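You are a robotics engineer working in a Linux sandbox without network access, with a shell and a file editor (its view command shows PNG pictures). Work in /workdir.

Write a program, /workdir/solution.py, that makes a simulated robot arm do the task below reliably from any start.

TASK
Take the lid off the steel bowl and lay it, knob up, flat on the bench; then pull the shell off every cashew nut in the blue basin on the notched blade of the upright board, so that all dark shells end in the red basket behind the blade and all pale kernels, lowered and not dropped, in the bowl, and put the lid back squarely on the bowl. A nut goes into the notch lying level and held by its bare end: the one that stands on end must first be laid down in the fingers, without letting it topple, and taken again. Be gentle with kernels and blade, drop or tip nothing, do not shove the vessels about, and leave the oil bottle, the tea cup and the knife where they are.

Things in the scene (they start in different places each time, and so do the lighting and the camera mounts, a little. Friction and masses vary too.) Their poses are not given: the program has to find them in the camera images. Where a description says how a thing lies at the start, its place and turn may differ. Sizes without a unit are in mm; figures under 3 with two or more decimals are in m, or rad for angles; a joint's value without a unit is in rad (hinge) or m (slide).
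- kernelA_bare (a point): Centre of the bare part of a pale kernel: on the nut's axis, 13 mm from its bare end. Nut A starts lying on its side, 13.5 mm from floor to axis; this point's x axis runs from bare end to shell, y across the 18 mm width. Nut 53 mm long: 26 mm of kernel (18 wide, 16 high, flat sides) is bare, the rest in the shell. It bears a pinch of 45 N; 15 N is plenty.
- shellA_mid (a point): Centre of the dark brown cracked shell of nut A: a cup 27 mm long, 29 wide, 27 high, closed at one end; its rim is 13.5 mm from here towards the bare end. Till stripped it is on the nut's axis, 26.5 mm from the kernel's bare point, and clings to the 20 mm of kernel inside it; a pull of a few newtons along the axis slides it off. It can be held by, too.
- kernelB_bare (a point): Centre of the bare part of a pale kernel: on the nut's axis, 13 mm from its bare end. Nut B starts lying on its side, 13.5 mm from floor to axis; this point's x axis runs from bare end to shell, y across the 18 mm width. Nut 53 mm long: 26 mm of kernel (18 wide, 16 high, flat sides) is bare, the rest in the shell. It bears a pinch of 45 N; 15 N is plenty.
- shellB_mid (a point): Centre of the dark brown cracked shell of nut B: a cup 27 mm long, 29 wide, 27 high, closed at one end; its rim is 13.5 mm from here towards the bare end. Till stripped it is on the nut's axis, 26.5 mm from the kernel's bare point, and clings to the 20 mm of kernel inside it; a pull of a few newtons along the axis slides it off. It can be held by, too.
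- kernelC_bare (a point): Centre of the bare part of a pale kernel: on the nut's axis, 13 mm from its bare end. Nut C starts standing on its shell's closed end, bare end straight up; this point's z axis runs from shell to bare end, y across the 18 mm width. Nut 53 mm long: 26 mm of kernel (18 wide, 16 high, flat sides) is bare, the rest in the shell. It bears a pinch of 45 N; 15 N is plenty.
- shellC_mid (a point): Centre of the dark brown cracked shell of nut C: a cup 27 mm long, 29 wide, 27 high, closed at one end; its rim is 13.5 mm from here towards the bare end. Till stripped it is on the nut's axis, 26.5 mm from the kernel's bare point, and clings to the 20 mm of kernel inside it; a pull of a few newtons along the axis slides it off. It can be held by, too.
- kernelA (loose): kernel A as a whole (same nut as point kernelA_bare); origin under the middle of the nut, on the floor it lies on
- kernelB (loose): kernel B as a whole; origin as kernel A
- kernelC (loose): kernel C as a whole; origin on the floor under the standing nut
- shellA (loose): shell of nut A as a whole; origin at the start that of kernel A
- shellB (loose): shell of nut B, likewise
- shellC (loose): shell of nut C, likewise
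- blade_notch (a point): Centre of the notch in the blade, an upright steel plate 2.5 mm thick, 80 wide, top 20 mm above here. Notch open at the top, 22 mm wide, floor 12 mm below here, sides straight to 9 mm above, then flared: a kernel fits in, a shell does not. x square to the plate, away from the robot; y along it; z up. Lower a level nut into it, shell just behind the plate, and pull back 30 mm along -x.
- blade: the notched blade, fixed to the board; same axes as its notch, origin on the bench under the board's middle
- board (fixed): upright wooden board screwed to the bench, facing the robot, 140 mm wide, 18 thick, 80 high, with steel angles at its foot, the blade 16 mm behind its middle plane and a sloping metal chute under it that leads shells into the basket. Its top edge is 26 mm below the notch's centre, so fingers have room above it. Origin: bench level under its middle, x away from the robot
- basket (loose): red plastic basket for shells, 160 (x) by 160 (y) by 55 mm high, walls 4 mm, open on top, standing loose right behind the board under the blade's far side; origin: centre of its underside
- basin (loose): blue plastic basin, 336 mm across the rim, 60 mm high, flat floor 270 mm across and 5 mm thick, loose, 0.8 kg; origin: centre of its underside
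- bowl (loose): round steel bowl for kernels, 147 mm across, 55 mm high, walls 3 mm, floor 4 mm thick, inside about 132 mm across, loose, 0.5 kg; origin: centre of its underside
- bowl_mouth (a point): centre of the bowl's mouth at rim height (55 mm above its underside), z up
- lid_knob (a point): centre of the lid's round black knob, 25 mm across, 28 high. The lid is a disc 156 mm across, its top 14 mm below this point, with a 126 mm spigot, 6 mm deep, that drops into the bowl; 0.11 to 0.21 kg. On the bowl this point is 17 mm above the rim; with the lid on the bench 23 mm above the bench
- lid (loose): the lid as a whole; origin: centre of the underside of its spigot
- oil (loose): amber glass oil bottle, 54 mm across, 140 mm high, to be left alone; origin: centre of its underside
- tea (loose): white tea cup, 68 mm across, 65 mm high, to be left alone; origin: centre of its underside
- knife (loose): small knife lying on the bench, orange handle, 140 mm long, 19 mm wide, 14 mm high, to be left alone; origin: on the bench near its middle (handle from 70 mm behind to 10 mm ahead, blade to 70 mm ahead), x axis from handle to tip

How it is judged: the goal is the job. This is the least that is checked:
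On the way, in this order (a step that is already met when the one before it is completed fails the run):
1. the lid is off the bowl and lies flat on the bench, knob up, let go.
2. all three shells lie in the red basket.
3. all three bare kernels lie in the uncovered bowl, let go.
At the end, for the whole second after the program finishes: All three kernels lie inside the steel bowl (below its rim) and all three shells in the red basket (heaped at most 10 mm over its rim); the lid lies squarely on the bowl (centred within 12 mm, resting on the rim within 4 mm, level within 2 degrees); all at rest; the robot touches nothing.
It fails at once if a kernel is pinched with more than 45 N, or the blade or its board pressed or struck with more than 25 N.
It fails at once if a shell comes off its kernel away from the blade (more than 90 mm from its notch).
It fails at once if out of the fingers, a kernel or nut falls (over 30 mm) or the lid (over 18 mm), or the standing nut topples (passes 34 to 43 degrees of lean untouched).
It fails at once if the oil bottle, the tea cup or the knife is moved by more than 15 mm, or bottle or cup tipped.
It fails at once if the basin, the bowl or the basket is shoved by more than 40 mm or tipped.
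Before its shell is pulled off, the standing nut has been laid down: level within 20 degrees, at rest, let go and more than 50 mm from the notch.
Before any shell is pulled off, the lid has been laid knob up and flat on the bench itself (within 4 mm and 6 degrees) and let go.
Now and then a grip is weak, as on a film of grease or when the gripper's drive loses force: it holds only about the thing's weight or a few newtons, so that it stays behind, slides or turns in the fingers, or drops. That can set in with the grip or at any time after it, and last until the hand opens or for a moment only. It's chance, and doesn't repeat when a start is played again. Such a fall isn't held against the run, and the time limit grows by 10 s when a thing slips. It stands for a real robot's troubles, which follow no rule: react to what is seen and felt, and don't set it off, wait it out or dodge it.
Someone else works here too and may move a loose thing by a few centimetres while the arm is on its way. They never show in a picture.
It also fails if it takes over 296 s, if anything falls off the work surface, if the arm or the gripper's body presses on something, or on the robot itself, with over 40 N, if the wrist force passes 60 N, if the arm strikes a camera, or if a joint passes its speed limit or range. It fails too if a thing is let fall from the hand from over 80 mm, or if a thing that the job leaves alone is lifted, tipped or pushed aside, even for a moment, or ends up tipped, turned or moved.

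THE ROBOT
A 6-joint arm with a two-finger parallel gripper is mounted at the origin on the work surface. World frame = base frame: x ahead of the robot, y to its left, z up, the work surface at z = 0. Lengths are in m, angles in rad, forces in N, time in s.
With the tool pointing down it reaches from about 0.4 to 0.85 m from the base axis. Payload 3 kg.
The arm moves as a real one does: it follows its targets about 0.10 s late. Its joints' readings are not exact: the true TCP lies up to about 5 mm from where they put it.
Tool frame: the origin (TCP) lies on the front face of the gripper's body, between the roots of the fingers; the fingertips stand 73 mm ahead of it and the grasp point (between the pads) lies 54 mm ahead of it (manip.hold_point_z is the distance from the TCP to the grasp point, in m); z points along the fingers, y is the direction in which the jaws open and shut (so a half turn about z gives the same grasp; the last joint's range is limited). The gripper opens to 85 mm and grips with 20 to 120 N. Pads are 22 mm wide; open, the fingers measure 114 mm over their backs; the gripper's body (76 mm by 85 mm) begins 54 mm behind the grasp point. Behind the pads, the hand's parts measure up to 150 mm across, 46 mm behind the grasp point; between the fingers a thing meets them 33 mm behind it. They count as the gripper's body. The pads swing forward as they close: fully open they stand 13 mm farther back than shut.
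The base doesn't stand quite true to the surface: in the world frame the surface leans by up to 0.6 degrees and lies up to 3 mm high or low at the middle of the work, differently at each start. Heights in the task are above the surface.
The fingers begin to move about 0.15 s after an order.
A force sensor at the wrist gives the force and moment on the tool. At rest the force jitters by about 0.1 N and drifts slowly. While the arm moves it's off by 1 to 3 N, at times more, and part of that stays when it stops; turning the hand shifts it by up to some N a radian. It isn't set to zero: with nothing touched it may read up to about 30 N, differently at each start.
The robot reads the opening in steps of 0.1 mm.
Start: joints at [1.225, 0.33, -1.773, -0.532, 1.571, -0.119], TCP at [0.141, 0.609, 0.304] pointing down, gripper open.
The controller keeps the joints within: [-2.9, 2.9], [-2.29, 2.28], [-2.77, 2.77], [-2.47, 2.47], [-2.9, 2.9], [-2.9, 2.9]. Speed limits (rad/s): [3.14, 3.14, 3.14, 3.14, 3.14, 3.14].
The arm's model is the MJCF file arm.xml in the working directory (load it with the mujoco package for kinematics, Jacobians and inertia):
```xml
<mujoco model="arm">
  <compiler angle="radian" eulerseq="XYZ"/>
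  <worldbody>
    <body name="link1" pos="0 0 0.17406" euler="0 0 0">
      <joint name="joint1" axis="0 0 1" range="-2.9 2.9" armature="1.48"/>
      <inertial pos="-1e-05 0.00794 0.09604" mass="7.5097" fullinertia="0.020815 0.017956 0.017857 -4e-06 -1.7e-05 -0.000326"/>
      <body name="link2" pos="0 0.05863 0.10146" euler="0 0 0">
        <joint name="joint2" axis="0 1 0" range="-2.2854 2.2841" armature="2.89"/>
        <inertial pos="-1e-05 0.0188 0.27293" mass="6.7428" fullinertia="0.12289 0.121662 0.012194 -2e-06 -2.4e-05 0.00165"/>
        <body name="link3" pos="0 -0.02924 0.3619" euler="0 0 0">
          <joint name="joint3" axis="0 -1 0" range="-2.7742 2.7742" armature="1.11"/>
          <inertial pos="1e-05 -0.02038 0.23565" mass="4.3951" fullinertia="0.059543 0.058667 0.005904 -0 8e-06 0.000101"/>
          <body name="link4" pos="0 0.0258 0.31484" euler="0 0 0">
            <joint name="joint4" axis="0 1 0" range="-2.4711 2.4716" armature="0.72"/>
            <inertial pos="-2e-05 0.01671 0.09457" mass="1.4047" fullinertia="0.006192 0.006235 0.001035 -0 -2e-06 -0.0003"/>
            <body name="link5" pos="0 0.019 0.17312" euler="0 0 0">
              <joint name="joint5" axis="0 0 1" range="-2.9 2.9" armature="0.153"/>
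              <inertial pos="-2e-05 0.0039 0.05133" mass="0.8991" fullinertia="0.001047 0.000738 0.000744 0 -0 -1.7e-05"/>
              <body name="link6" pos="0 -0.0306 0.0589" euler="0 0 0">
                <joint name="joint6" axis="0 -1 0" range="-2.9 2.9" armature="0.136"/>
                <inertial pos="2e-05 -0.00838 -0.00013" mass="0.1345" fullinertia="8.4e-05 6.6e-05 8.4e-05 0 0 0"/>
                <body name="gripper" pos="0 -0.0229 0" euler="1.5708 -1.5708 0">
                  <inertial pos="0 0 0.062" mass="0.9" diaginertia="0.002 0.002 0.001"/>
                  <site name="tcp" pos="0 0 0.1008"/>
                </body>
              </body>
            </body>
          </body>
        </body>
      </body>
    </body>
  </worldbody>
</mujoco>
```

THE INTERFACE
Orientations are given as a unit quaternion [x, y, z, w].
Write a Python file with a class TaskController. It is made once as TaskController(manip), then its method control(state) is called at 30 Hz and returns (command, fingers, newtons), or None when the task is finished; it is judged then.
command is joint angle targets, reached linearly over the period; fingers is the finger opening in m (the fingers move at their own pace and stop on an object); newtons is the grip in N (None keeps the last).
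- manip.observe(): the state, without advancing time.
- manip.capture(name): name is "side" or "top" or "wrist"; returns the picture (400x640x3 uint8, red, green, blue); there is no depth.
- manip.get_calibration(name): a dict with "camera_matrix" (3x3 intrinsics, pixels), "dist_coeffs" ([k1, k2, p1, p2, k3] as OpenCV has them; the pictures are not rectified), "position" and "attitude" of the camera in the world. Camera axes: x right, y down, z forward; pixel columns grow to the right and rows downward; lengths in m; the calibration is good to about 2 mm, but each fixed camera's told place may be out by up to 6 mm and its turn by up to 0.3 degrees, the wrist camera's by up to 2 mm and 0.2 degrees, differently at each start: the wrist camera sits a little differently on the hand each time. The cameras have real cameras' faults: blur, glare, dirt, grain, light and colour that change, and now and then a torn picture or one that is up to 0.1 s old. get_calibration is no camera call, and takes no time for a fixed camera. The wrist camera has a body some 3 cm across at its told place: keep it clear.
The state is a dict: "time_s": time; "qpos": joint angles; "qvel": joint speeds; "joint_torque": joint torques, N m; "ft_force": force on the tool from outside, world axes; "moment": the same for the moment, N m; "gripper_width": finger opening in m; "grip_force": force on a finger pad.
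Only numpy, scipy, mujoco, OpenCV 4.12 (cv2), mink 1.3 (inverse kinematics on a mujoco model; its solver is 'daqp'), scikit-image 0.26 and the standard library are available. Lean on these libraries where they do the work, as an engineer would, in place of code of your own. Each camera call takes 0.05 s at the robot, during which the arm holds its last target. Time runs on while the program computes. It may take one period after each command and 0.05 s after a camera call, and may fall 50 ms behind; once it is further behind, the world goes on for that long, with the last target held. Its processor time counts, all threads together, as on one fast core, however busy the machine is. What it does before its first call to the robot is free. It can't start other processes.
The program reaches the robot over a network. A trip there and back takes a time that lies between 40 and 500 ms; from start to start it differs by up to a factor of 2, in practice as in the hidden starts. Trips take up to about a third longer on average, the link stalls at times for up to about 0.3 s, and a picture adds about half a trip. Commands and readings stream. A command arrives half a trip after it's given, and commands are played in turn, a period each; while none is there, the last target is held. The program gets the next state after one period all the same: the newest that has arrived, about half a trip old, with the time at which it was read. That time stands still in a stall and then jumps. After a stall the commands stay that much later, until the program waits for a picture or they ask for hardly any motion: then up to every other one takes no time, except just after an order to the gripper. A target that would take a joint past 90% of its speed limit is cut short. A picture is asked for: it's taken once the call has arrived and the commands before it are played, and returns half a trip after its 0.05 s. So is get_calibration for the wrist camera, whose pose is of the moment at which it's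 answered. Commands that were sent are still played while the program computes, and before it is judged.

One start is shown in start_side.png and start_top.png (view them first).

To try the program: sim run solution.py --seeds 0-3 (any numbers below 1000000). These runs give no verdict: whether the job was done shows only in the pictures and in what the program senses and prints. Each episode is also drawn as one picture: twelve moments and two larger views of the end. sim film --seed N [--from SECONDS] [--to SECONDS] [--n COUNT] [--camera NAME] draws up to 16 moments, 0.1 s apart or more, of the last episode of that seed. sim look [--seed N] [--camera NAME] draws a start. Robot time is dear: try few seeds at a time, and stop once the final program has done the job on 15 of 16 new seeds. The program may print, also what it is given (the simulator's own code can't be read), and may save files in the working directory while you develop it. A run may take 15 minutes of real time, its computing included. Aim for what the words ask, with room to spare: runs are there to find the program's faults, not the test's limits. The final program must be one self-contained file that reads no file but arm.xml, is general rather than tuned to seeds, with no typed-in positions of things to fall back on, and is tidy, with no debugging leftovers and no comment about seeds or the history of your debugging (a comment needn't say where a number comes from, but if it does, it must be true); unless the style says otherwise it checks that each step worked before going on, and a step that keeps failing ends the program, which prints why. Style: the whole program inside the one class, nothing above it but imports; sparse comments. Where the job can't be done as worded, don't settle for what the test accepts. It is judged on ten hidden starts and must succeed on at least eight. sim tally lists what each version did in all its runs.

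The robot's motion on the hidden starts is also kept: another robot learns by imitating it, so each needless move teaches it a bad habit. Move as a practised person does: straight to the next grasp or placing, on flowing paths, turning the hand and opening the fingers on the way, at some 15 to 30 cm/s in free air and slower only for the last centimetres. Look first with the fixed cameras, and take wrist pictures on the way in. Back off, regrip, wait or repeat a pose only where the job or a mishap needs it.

```bash
cd /workdir; ls -la; cat arm.xml | head -50; sim --help; nproc; python -V
```

View /workdir/start_side.png

View /workdir/start_top.png

```text
total 640
drwxr-xr-x  3 agent agent   4096 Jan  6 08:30 .
drwxr-xr-x 23 root  root    4096 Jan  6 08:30 ..
-rw-r--r--  1 agent agent   2090 Jan  1  1970 arm.xml
drwxr-xr-x  2 agent agent   4096 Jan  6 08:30 pics
-rw-r--r--  1 agent agent 359133 Jan  1  1970 start_side.png
-rw-r--r--  1 agent agent 278114 Jan  1  1970 start_top.png
<mujoco model="arm">
  <compiler angle="radian" eulerseq="XYZ"/>
  <worldbody>
    <body name="link1" pos="0 0 0.17406" euler="0 0 0">
      <joint name="joint1" axis="0 0 1" range="-2.9 2.9" armature="1.48"/>
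      <inertial pos="-1e-05 0.00794 0.09604" mass="7.5097" fullinertia="0.020815 0.017956 0.017857 -4e-06 -1.7e-05 -0.000326"/>
      <body name="link2" pos="0 0.05863 0.10146" euler="0 0 0">
        <joint name="joint2" axis="0 1 0" range="-2.2854 2.2841" armature="2.89"/>
        <inertial pos="-1e-05 0.0188 0.27293" mass="6.7428" fullinertia="0.12289 0.121662 0.012194 -2e-06 -2.4e-05 0.00165"/>
        <body name="link3" pos="0 -0.02924 0.3619" euler="0 0 0">
          <joint name="joint3" axis="0 -1 0" range="-2.7742 2.7742" armature="1.11"/>
          <inertial pos="1e-05 -0.02038 0.23565" mass="4.3951" fullinertia="0.059543 0.058667 0.005904 -0 8e-06 0.000101"/>
          <body name="link4" pos="0 0.0258 0.31484" euler="0 0 0">
            <joint name="joint4" axis="0 1 0" range="-2.4711 2.4716" armature="0.72"/>
            <inertial pos="-2e-05 0.01671 0.09457" mass="1.4047" fullinertia="0.006192 0.006235 0.001035 -0 -2e-06 -0.0003"/>
            <body name="link5" pos="0 0.019 0.17312" euler="0 0 0">
              <joint name="joint5" axis="0 0 1" range="-2.9 2.9" armature="0.153"/>
              <inertial pos="-2e-05 0.0039 0.05133" mass="0.8991" fullinertia="0.001047 0.000738 0.000744 0 -0 -1.7e-05"/>
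              <body name="link6" pos="0 -0.0306 0.0589" euler="0 0 0">
                <joint name="joint6" axis="0 -1 0" range="-2.9 2.9" armature="0.136"/>
                <inertial pos="2e-05 -0.00838 -0.00013" mass="0.1345" fullinertia="8.4e-05 6.6e-05 8.4e-05 0 0 0"/>
                <body name="gripper" pos="0 -0.0229 0" euler="1.5708 -1.5708 0">
                  <inertial pos="0 0 0.062" mass="0.9" diaginertia="0.002 0.002 0.001"/>
                  <site name="tcp" pos="0 0 0.1008"/>
                </body>
              </body>
            </body>
          </body>
        </body>
      </body>
    </body>
  </worldbody>
</mujoco>usage: sim [-h] {run,look,film,tally} ...

positional arguments:
  {run,look,film,tally}

options:
  -h, --help            show this help message and exit
4
Python 3.13.15
```

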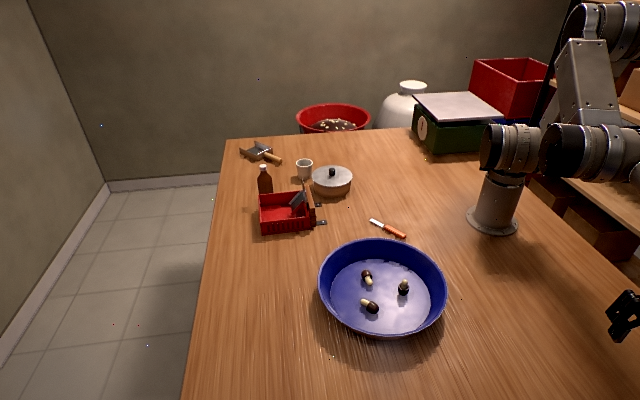

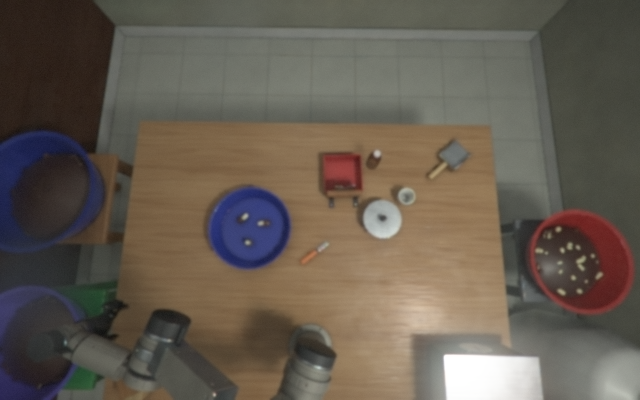

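```bash
cd /workdir; for c in run look film tally; do sim $c --help; done; ls pics; sim tally
```

```text
usage: sim run [-h] [--seeds SEEDS] [--film] program

positional arguments:
  program

options:
  -h, --help     show this help message and exit
  --seeds SEEDS
  --film
usage: sim look [-h] [--seed SEED] [--camera CAMERA]

options:
  -h, --help       show this help message and exit
  --seed SEED
  --camera CAMERA
usage: sim film [-h] [--seed SEED] [--from START] [--to STOP] [--n N]
                [--camera CAMERA]

options:
  -h, --help       show this help message and exit
  --seed SEED
  --from START
  --to STOP
  --n N
  --camera CAMERA
usage: sim tally [-h] [program]

positional arguments:
  program

options:
  -h, --help  show this help message and exit
no runs yet
```

```bash
cd /workdir; mkdir -p dev d; cat > dev/probe.py <<'E'
import numpy as np, cv2, pickle, time, os, glob
class TaskController:
    def __init__(s, manip):
        s.m=manip
        print([a for a in dir(manip) if not a.startswith('_')], manip.hold_point_z)
        st=manip.observe(); print(st)
        D={}
        for n in ('side','top','wrist'):
            D[n]=[manip.capture(n) for _ in range(2)]; D[n+'c']=manip.get_calibration(n); print(n,D[n+'c'],manip.observe()['time_s'])
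        D['st']=manip.observe()
        k='%.5f'%D['sidec']['position'][0]
        print(k)
        pickle.dump(D,open('/workdir/d/probe_%s.pkl'%k,'wb'))
    def control(s,st): return None
E
time sim run dev/probe.py --seeds 0-7; ls d pics
```

```text
seed 0: ran (2.28 s)
  peaks (forces smoothed over 0.04 s; joint_speed as a share of its limit): {'wrist_N': 0.02, 'joint_speed': 0.0}
  printed:
    ['Unreachable', 'capture', 'get_calibration', 'hold_point_z', 'observe'] 0.0539
    {'time_s': 0.0, 'qpos': array([ 1.22500471,  0.33038241, -1.77326911, -0.53167003,  1.57080011,
           -0.11901488]), 'qvel': array([ 0.00076754, -0.00038188, -0.00125083, -0.00090388, -0.00093589,
            0.00027239]), 'joint_torque': array([-3.99307426e-02, -4.94661990e+01,  2.79409920e+01, -5.62803499e+00,
           -1.98965639e-03,  2.20001427e-03]), 'ft_force': array([ 2.57275454,  4.62691133, -7.72979568]), 'moment': array([ 0.12354431, -0.15448576, -0.05072874]), 'grip_force': 0.0, 'gripper_width': 0.085436}
    side {'camera_matrix': array([[359.5       ,   0.        , 327.53888889],
           [  0.        , 359.11111111, 200.        ],
           [  0.        ,   0.        ,   1.        ]]), 'dist_coeffs': array([-5.457e-02,  6.415e-02,  2.800e-04, -1.000e-05, -2.073e-02]), 'position': array([0.68585821, 0.8698707 , 0.74879015]), 'attitude': array([ 0.04754792,  0.88664883, -0.45866468, -0.03492486])} 0.2583
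    top {'camera_matrix': array([[291.11111111,   0.        , 322.74444444],
           [  0.        , 291.11111111, 202.83333333],
           [  0.        ,   0.        ,   1.        ]]), 'dist_coeffs': array([0., 0., 0., 0., 0.]), 'position': array([ 0.36666811, -0.06068168,  1.21603153]), 'attitude': array([-0.70176173,  0.70713777, -0.06006605,  0.06227938])} 0.5833
    wrist {'camera_matrix': array([[360.05      ,   0.        , 321.075     ],
           [  0.        , 359.59166667, 202.14166667],
           [  0.        ,   0.        ,   1.        ]]), 'dist_coeffs': array([-0.05527,  0.06271, -0.00089,  0.00088, -0.02046]), 'position': array([0.16250767, 0.67935867, 0.37220761]), 'attitude': array([ 0.98295188, -0.11183245, -0.01693997,  0.14495564])} 0.9417
    0.68586
seed 1: ran (2.06 s)
  peaks (forces smoothed over 0.04 s; joint_speed as a share of its limit): {'wrist_N': 0.02, 'joint_speed': 0.0}
  printed:
    ['Unreachable', 'capture', 'get_calibration', 'hold_point_z', 'observe'] 0.0539
    {'time_s': 0.0, 'qpos': array([ 1.22514609,  0.33038796, -1.77327997, -0.53167647,  1.57080328,
           -0.11899646]), 'qvel': array([-1.81223717e-04,  5.58429529e-05, -1.81352915e-04, -2.62884435e-04,
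            9.73912731e-04,  1.07787114e-03]), 'joint_torque': array([-3.27060382e-01, -4.91945934e+01,  2.80574513e+01, -5.63708636e+00,
           -1.53945011e-03,  4.95439170e-03]), 'ft_force': array([ 0.60118957, -4.63764427, -1.99934826]), 'moment': array([-0.04737182,  0.0173165 , -0.04485609]), 'grip_force': 0.0, 'gripper_width': 0.085436}
    side {'camera_matrix': array([[359.5       ,   0.        , 327.53888889],
           [  0.        , 359.11111111, 200.        ],
           [  0.        ,   0.        ,   1.        ]]), 'dist_coeffs': array([-5.457e-02,  6.415e-02,  2.800e-04, -1.000e-05, -2.073e-02]), 'position': array([0.69154617, 0.88876702, 0.75370745]), 'attitude': array([ 0.06688441,  0.88560138, -0.45868646, -0.02904145])} 0.2167
    top {'camera_matrix': array([[291.11111111,   0.        , 322.74444444],
           [  0.        , 291.11111111, 202.83333333],
           [  0.        ,   0.        ,   1.        ]]), 'dist_coeffs': array([0., 0., 0., 0., 0.]), 'position': array([ 0.35918433, -0.04266344,  1.23598978]), 'attitude': array([-0.6972876 ,  0.71152804, -0.06062678,  0.06198582])} 0.45
    wrist {'camera_matrix': array([[360.05      ,   0.        , 321.075     ],
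           [  0.        , 359.59166667, 202.14166667],
           [  0.        ,   0.        ,   1.        ]]), 'dist_coeffs': array([-0.05527,  0.06271, -0.00089,  0.00088, -0.02046]), 'position': array([0.16241447, 0.67938059, 0.37220577]), 'attitude': array([ 0.9829593 , -0.1117666 , -0.01693088,  0.14495717])} 0.7333
    0.69155
seed 2: ran (2.25 s)
  peaks (forces smoothed over 0.04 s; joint_speed as a share of its limit): {'wrist_N': 0.03, 'joint_speed': 0.0}
  printed:
    ['Unreachable', 'capture', 'get_calibration', 'hold_point_z', 'observe'] 0.0539
    {'time_s': 0.0, 'qpos': array([ 1.22497851,  0.33038905, -1.77327395, -0.53167104,  1.57079423,
           -0.11899125]), 'qvel': array([-0.00041338, -0.00048478,  0.00061702,  0.00011964,  0.0008    ,
           -0.00052449]), 'joint_torque': array([ 2.81551869e-02, -4.95378767e+01,  2.79126815e+01, -5.62749119e+00,
           -1.99483946e-04, -3.88474507e-03]), 'ft_force': array([-0.19520055, -1.58086423, -6.69382594]), 'moment': array([ 0.04549794,  0.09649478, -0.02327106]), 'grip_force': 0.0, 'gripper_width': 0.085436}
    side {'camera_matrix': array([[359.5       ,   0.        , 327.53888889],
           [  0.        , 359.11111111, 200.        ],
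           [  0.        ,   0.        ,   1.        ]]), 'dist_coeffs': array([-5.457e-02,  6.415e-02,  2.800e-04, -1.000e-05, -2.073e-02]), 'position': array([0.68020099, 0.88687237, 0.78331857]), 'attitude': array([ 0.04589004,  0.89095198, -0.45110939, -0.02447418])} 0.35
    top {'camera_matrix': array([[291.11111111,   0.        , 322.74444444],
           [  0.        , 291.11111111, 202.83333333],
           [  0.        ,   0.        ,   1.        ]]), 'dist_coeffs': array([0., 0., 0., 0., 0.]), 'position': array([ 0.35820131, -0.03498375,  1.23891698]), 'attitude': array([ 0.70993318, -0.69851129,  0.07000999, -0.05635115])} 0.6083
    wrist {'camera_matrix': array([[360.05      ,   0.        , 321.075     ],
           [  0.        , 359.59166667, 202.14166667],
           [  0.        ,   0.        ,   1.        ]]), 'dist_coeffs': array([-0.05527,  0.06271, -0.00089,  0.00088, -0.02046]), 'position': array([0.16253177, 0.67935395, 0.37220426]), 'attitude': array([ 0.98294954, -0.11185336, -0.01694277,  0.14495509])} 0.925
    0.68020
seed 3: ran (2.03 s)
  peaks (forces smoothed over 0.04 s; joint_speed as a share of its limit): {'wrist_N': 0.03, 'joint_speed': 0.0}
  printed:
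    ['Unreachable', 'capture', 'get_calibration', 'hold_point_z', 'observe'] 0.0539
    {'time_s': 0.0, 'qpos': array([ 1.22482677,  0.33038761, -1.77328081, -0.53167165,  1.5708093 ,
           -0.11900022]), 'qvel': array([-5.48961785e-04,  5.43037360e-04,  8.68589371e-05,  5.69677943e-04,
           -4.35713811e-04, -6.10623769e-04]), 'joint_torque': array([ 3.60663514e-01, -4.95089102e+01,  2.79264310e+01, -5.62240907e+00,
            1.08299397e-02, -8.33320690e-04]), 'ft_force': array([2.25284357, 0.14523567, 0.51175777]), 'moment': array([ 0.00099964, -0.03001317, -0.01255293]), 'grip_force': 0.0, 'gripper_width': 0.085436}
    side {'camera_matrix': array([[359.5       ,   0.        , 327.53888889],
           [  0.        , 359.11111111, 200.        ],
           [  0.        ,   0.        ,   1.        ]]), 'dist_coeffs': array([-5.457e-02,  6.415e-02,  2.800e-04, -1.000e-05, -2.073e-02]), 'position': array([0.65790782, 0.89574247, 0.74313979]), 'attitude': array([ 0.0518145 ,  0.87978804, -0.47180457, -0.02624336])} 0.2083
    top {'camera_matrix': array([[291.11111111,   0.        , 322.74444444],
           [  0.        , 291.11111111, 202.83333333],
           [  0.        ,   0.        ,   1.        ]]), 'dist_coeffs': array([0., 0., 0., 0., 0.]), 'position': array([ 0.36111869, -0.04674875,  1.23643756]), 'attitude': array([ 0.71281221, -0.69693547,  0.05147028, -0.05941822])} 0.4417
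    wrist {'camera_matrix': array([[360.05      ,   0.        , 321.075     ],
           [  0.        , 359.59166667, 202.14166667],
           [  0.        ,   0.        ,   1.        ]]), 'dist_coeffs': array([-0.05527,  0.06271, -0.00089,  0.00088, -0.02046]), 'position': array([0.16263402, 0.67932937, 0.37220692]), 'attitude': array([ 0.98294139, -0.11192481, -0.01695259,  0.14495404])} 0.7083
    0.65791
seed 4: ran (2.27 s)
  peaks (forces smoothed over 0.04 s; joint_speed as a share of its limit): {'wrist_N': 0.02, 'joint_speed': 0.0}
  printed:
    ['Unreachable', 'capture', 'get_calibration', 'hold_point_z', 'observe'] 0.0539
    {'time_s': 0.0, 'qpos': array([ 1.22511212,  0.3303882 , -1.77327763, -0.53166546,  1.57080404,
           -0.11900064]), 'qvel': array([-0.00018006,  0.0001874 , -0.0002724 , -0.00037822, -0.00032317,
            0.00025165]), 'joint_torque': array([-2.28008950e-01, -4.91932213e+01,  2.80588025e+01, -5.63627587e+00,
           -9.04420134e-03, -2.94971488e-03]), 'ft_force': array([-5.78180153, -0.62393704, -1.66822891]), 'moment': array([ 6.71867438e-05,  1.81185001e-01, -5.85243962e-02]), 'grip_force': 0.0, 'gripper_width': 0.085436}
    side {'camera_matrix': array([[359.5       ,   0.        , 327.53888889],
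           [  0.        , 359.11111111, 200.        ],
           [  0.        ,   0.        ,   1.        ]]), 'dist_coeffs': array([-5.457e-02,  6.415e-02,  2.800e-04, -1.000e-05, -2.073e-02]), 'position': array([0.70546247, 0.86257099, 0.77051199]), 'attitude': array([ 0.07093861,  0.88639811, -0.45541658, -0.04314907])} 0.2667
    top {'camera_matrix': array([[291.11111111,   0.        , 322.74444444],
           [  0.        , 291.11111111, 202.83333333],
           [  0.        ,   0.        ,   1.        ]]), 'dist_coeffs': array([0., 0., 0., 0., 0.]), 'position': array([ 0.3572967 , -0.05425535,  1.24203081]), 'attitude': array([ 0.70806112, -0.70053191,  0.05817437, -0.06723263])} 0.5667
    wrist {'camera_matrix': array([[360.05      ,   0.        , 321.075     ],
           [  0.        , 359.59166667, 202.14166667],
           [  0.        ,   0.        ,   1.        ]]), 'dist_coeffs': array([-0.05527,  0.06271, -0.00089,  0.00088, -0.02046]), 'position': array([0.16243852, 0.67937429, 0.37220578]), 'attitude': array([ 0.98295734, -0.11178394, -0.0169332 ,  0.14495686])} 0.9333
    0.70546
seed 5: ran (2.45 s)
  peaks (forces smoothed over 0.04 s; joint_speed as a share of its limit): {'wrist_N': 0.03, 'joint_speed': 0.0}
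  printed:
    ['Unreachable', 'capture', 'get_calibration', 'hold_point_z', 'observe'] 0.0539
    {'time_s': 0.0, 'qpos': array([ 1.22502489,  0.33038211, -1.77327745, -0.53168215,  1.57080497,
           -0.11900928]), 'qvel': array([ 1.43460934e-04,  9.12821371e-04, -5.08941965e-04, -9.59064957e-04,
            2.29896369e-04, -7.56083437e-05]), 'joint_torque': array([-5.66886103e-02, -4.95833354e+01,  2.78927581e+01, -5.62195324e+00,
           -8.74930533e-03,  2.46162576e-03]), 'ft_force': array([ 0.92653544, -5.39405261, -1.10252257]), 'moment': array([-0.31953181, -0.10096891,  0.21876941]), 'grip_force': 0.0, 'gripper_width': 0.085436}
    side {'camera_matrix': array([[359.5       ,   0.        , 327.53888889],
           [  0.        , 359.11111111, 200.        ],
           [  0.        ,   0.        ,   1.        ]]), 'dist_coeffs': array([-5.457e-02,  6.415e-02,  2.800e-04, -1.000e-05, -2.073e-02]), 'position': array([0.66846503, 0.87847538, 0.76797631]), 'attitude': array([ 0.06437629,  0.88498244, -0.46063392, -0.021867  ])} 0.4667
    top {'camera_matrix': array([[291.11111111,   0.        , 322.74444444],
           [  0.        , 291.11111111, 202.83333333],
           [  0.        ,   0.        ,   1.        ]]), 'dist_coeffs': array([0., 0., 0., 0., 0.]), 'position': array([ 0.35913189, -0.04202464,  1.22475123]), 'attitude': array([-0.69913626,  0.70996938, -0.06301554,  0.05640036])} 0.7667
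    wrist {'camera_matrix': array([[360.05      ,   0.        , 321.075     ],
           [  0.        , 359.59166667, 202.14166667],
           [  0.        ,   0.        ,   1.        ]]), 'dist_coeffs': array([-0.05527,  0.06271, -0.00089,  0.00088, -0.02046]), 'position': array([0.1624973 , 0.67936243, 0.37220539]), 'attitude': array([ 0.98295252, -0.11182744, -0.01693919,  0.14495526])} 1.125
    0.66847
seed 6: ran (2.08 s)
  peaks (forces smoothed over 0.04 s; joint_speed as a share of its limit): {'wrist_N': 0.02, 'joint_speed': 0.0}
  printed:
    ['Unreachable', 'capture', 'get_calibration', 'hold_point_z', 'observe'] 0.0539
    {'time_s': 0.0, 'qpos': array([ 1.2251265 ,  0.33038004, -1.7732792 , -0.53167402,  1.57079355,
           -0.11899232]), 'qvel': array([-6.04839093e-04,  9.92553327e-04, -9.05071613e-05, -7.89769213e-04,
           -4.22262778e-04,  2.24981663e-04]), 'joint_torque': array([-2.88920776e-01, -4.92876298e+01,  2.29529968e+01, -5.62842268e+00,
           -1.37254572e-03,  2.40329732e-03]), 'ft_force': array([-2.28396948,  6.25816493,  0.6703632 ]), 'moment': array([0.16572119, 0.04756555, 0.07757137]), 'grip_force': 0.0, 'gripper_width': 0.085436}
    side {'camera_matrix': array([[359.5       ,   0.        , 327.53888889],
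           [  0.        , 359.11111111, 200.        ],
           [  0.        ,   0.        ,   1.        ]]), 'dist_coeffs': array([-5.457e-02,  6.415e-02,  2.800e-04, -1.000e-05, -2.073e-02]), 'position': array([0.69127281, 0.87327089, 0.75735331]), 'attitude': array([ 0.05312428,  0.88218953, -0.46589233, -0.04317161])} 0.2667
    top {'camera_matrix': array([[291.11111111,   0.        , 322.74444444],
           [  0.        , 291.11111111, 202.83333333],
           [  0.        ,   0.        ,   1.        ]]), 'dist_coeffs': array([0., 0., 0., 0., 0.]), 'position': array([ 0.39483734, -0.05963462,  1.23147763]), 'attitude': array([ 0.70960107, -0.70059937,  0.05326244, -0.05282005])} 0.4917
    wrist {'camera_matrix': array([[360.05      ,   0.        , 321.075     ],
           [  0.        , 359.59166667, 202.14166667],
           [  0.        ,   0.        ,   1.        ]]), 'dist_coeffs': array([-0.05527,  0.06271, -0.00089,  0.00088, -0.02046]), 'position': array([0.16242285, 0.67937907, 0.37220606]), 'attitude': array([ 0.98295867, -0.11177227, -0.01693177,  0.14495697])} 0.7583
    0.69127
seed 7: ran (2.03 s)
  peaks (forces smoothed over 0.04 s; joint_speed as a share of its limit): {'wrist_N': 0.02, 'joint_speed': 0.0}
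  printed:
    ['Unreachable', 'capture', 'get_calibration', 'hold_point_z', 'observe'] 0.0539
    {'time_s': 0.0, 'qpos': array([ 1.22490445,  0.33038945, -1.77327905, -0.53168473,  1.57080287,
           -0.11900703]), 'qvel': array([-5.62810297e-04, -6.08931513e-05,  1.96062430e-04, -4.29167468e-04,
            1.50390954e-03, -6.18426151e-04]), 'joint_torque': array([ 1.33383789e-01, -4.96028200e+01,  2.78793729e+01, -5.61303432e+00,
           -2.25646023e-03, -7.41816400e-03]), 'ft_force': array([ 1.33514101, -4.37628543,  0.44677634]), 'moment': array([-0.09010963, -0.02986909,  0.00664297]), 'grip_force': 0.0, 'gripper_width': 0.085436}
    side {'camera_matrix': array([[359.5       ,   0.        , 327.53888889],
           [  0.        , 359.11111111, 200.        ],
           [  0.        ,   0.        ,   1.        ]]), 'dist_coeffs': array([-5.457e-02,  6.415e-02,  2.800e-04, -1.000e-05, -2.073e-02]), 'position': array([0.66370161, 0.86354157, 0.77079089]), 'attitude': array([ 0.07167785,  0.89275812, -0.44431662, -0.02068742])} 0.2083
    top {'camera_matrix': array([[291.11111111,   0.        , 322.74444444],
           [  0.        , 291.11111111, 202.83333333],
           [  0.        ,   0.        ,   1.        ]]), 'dist_coeffs': array([0., 0., 0., 0., 0.]), 'position': array([ 0.34003917, -0.06266408,  1.21877628]), 'attitude': array([ 0.71350782, -0.69403392,  0.05953599, -0.07535893])} 0.4417
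    wrist {'camera_matrix': array([[360.05      ,   0.        , 321.075     ],
           [  0.        , 359.59166667, 202.14166667],
           [  0.        ,   0.        ,   1.        ]]), 'dist_coeffs': array([-0.05527,  0.06271, -0.00089,  0.00088, -0.02046]), 'position': array([0.16257449, 0.67934338, 0.37220585]), 'attitude': array([ 0.98294621, -0.11188297, -0.0169469 ,  0.14495433])} 0.7167
    0.66370
8 run
d:
probe_0.65791.pkl
probe_0.66370.pkl
probe_0.66847.pkl
probe_0.68020.pkl
probe_0.68586.pkl
probe_0.69127.pkl
probe_0.69155.pkl
probe_0.70546.pkl

pics:

real	0m13.280s
user	0m0.019s
sys	0m0.009s
```

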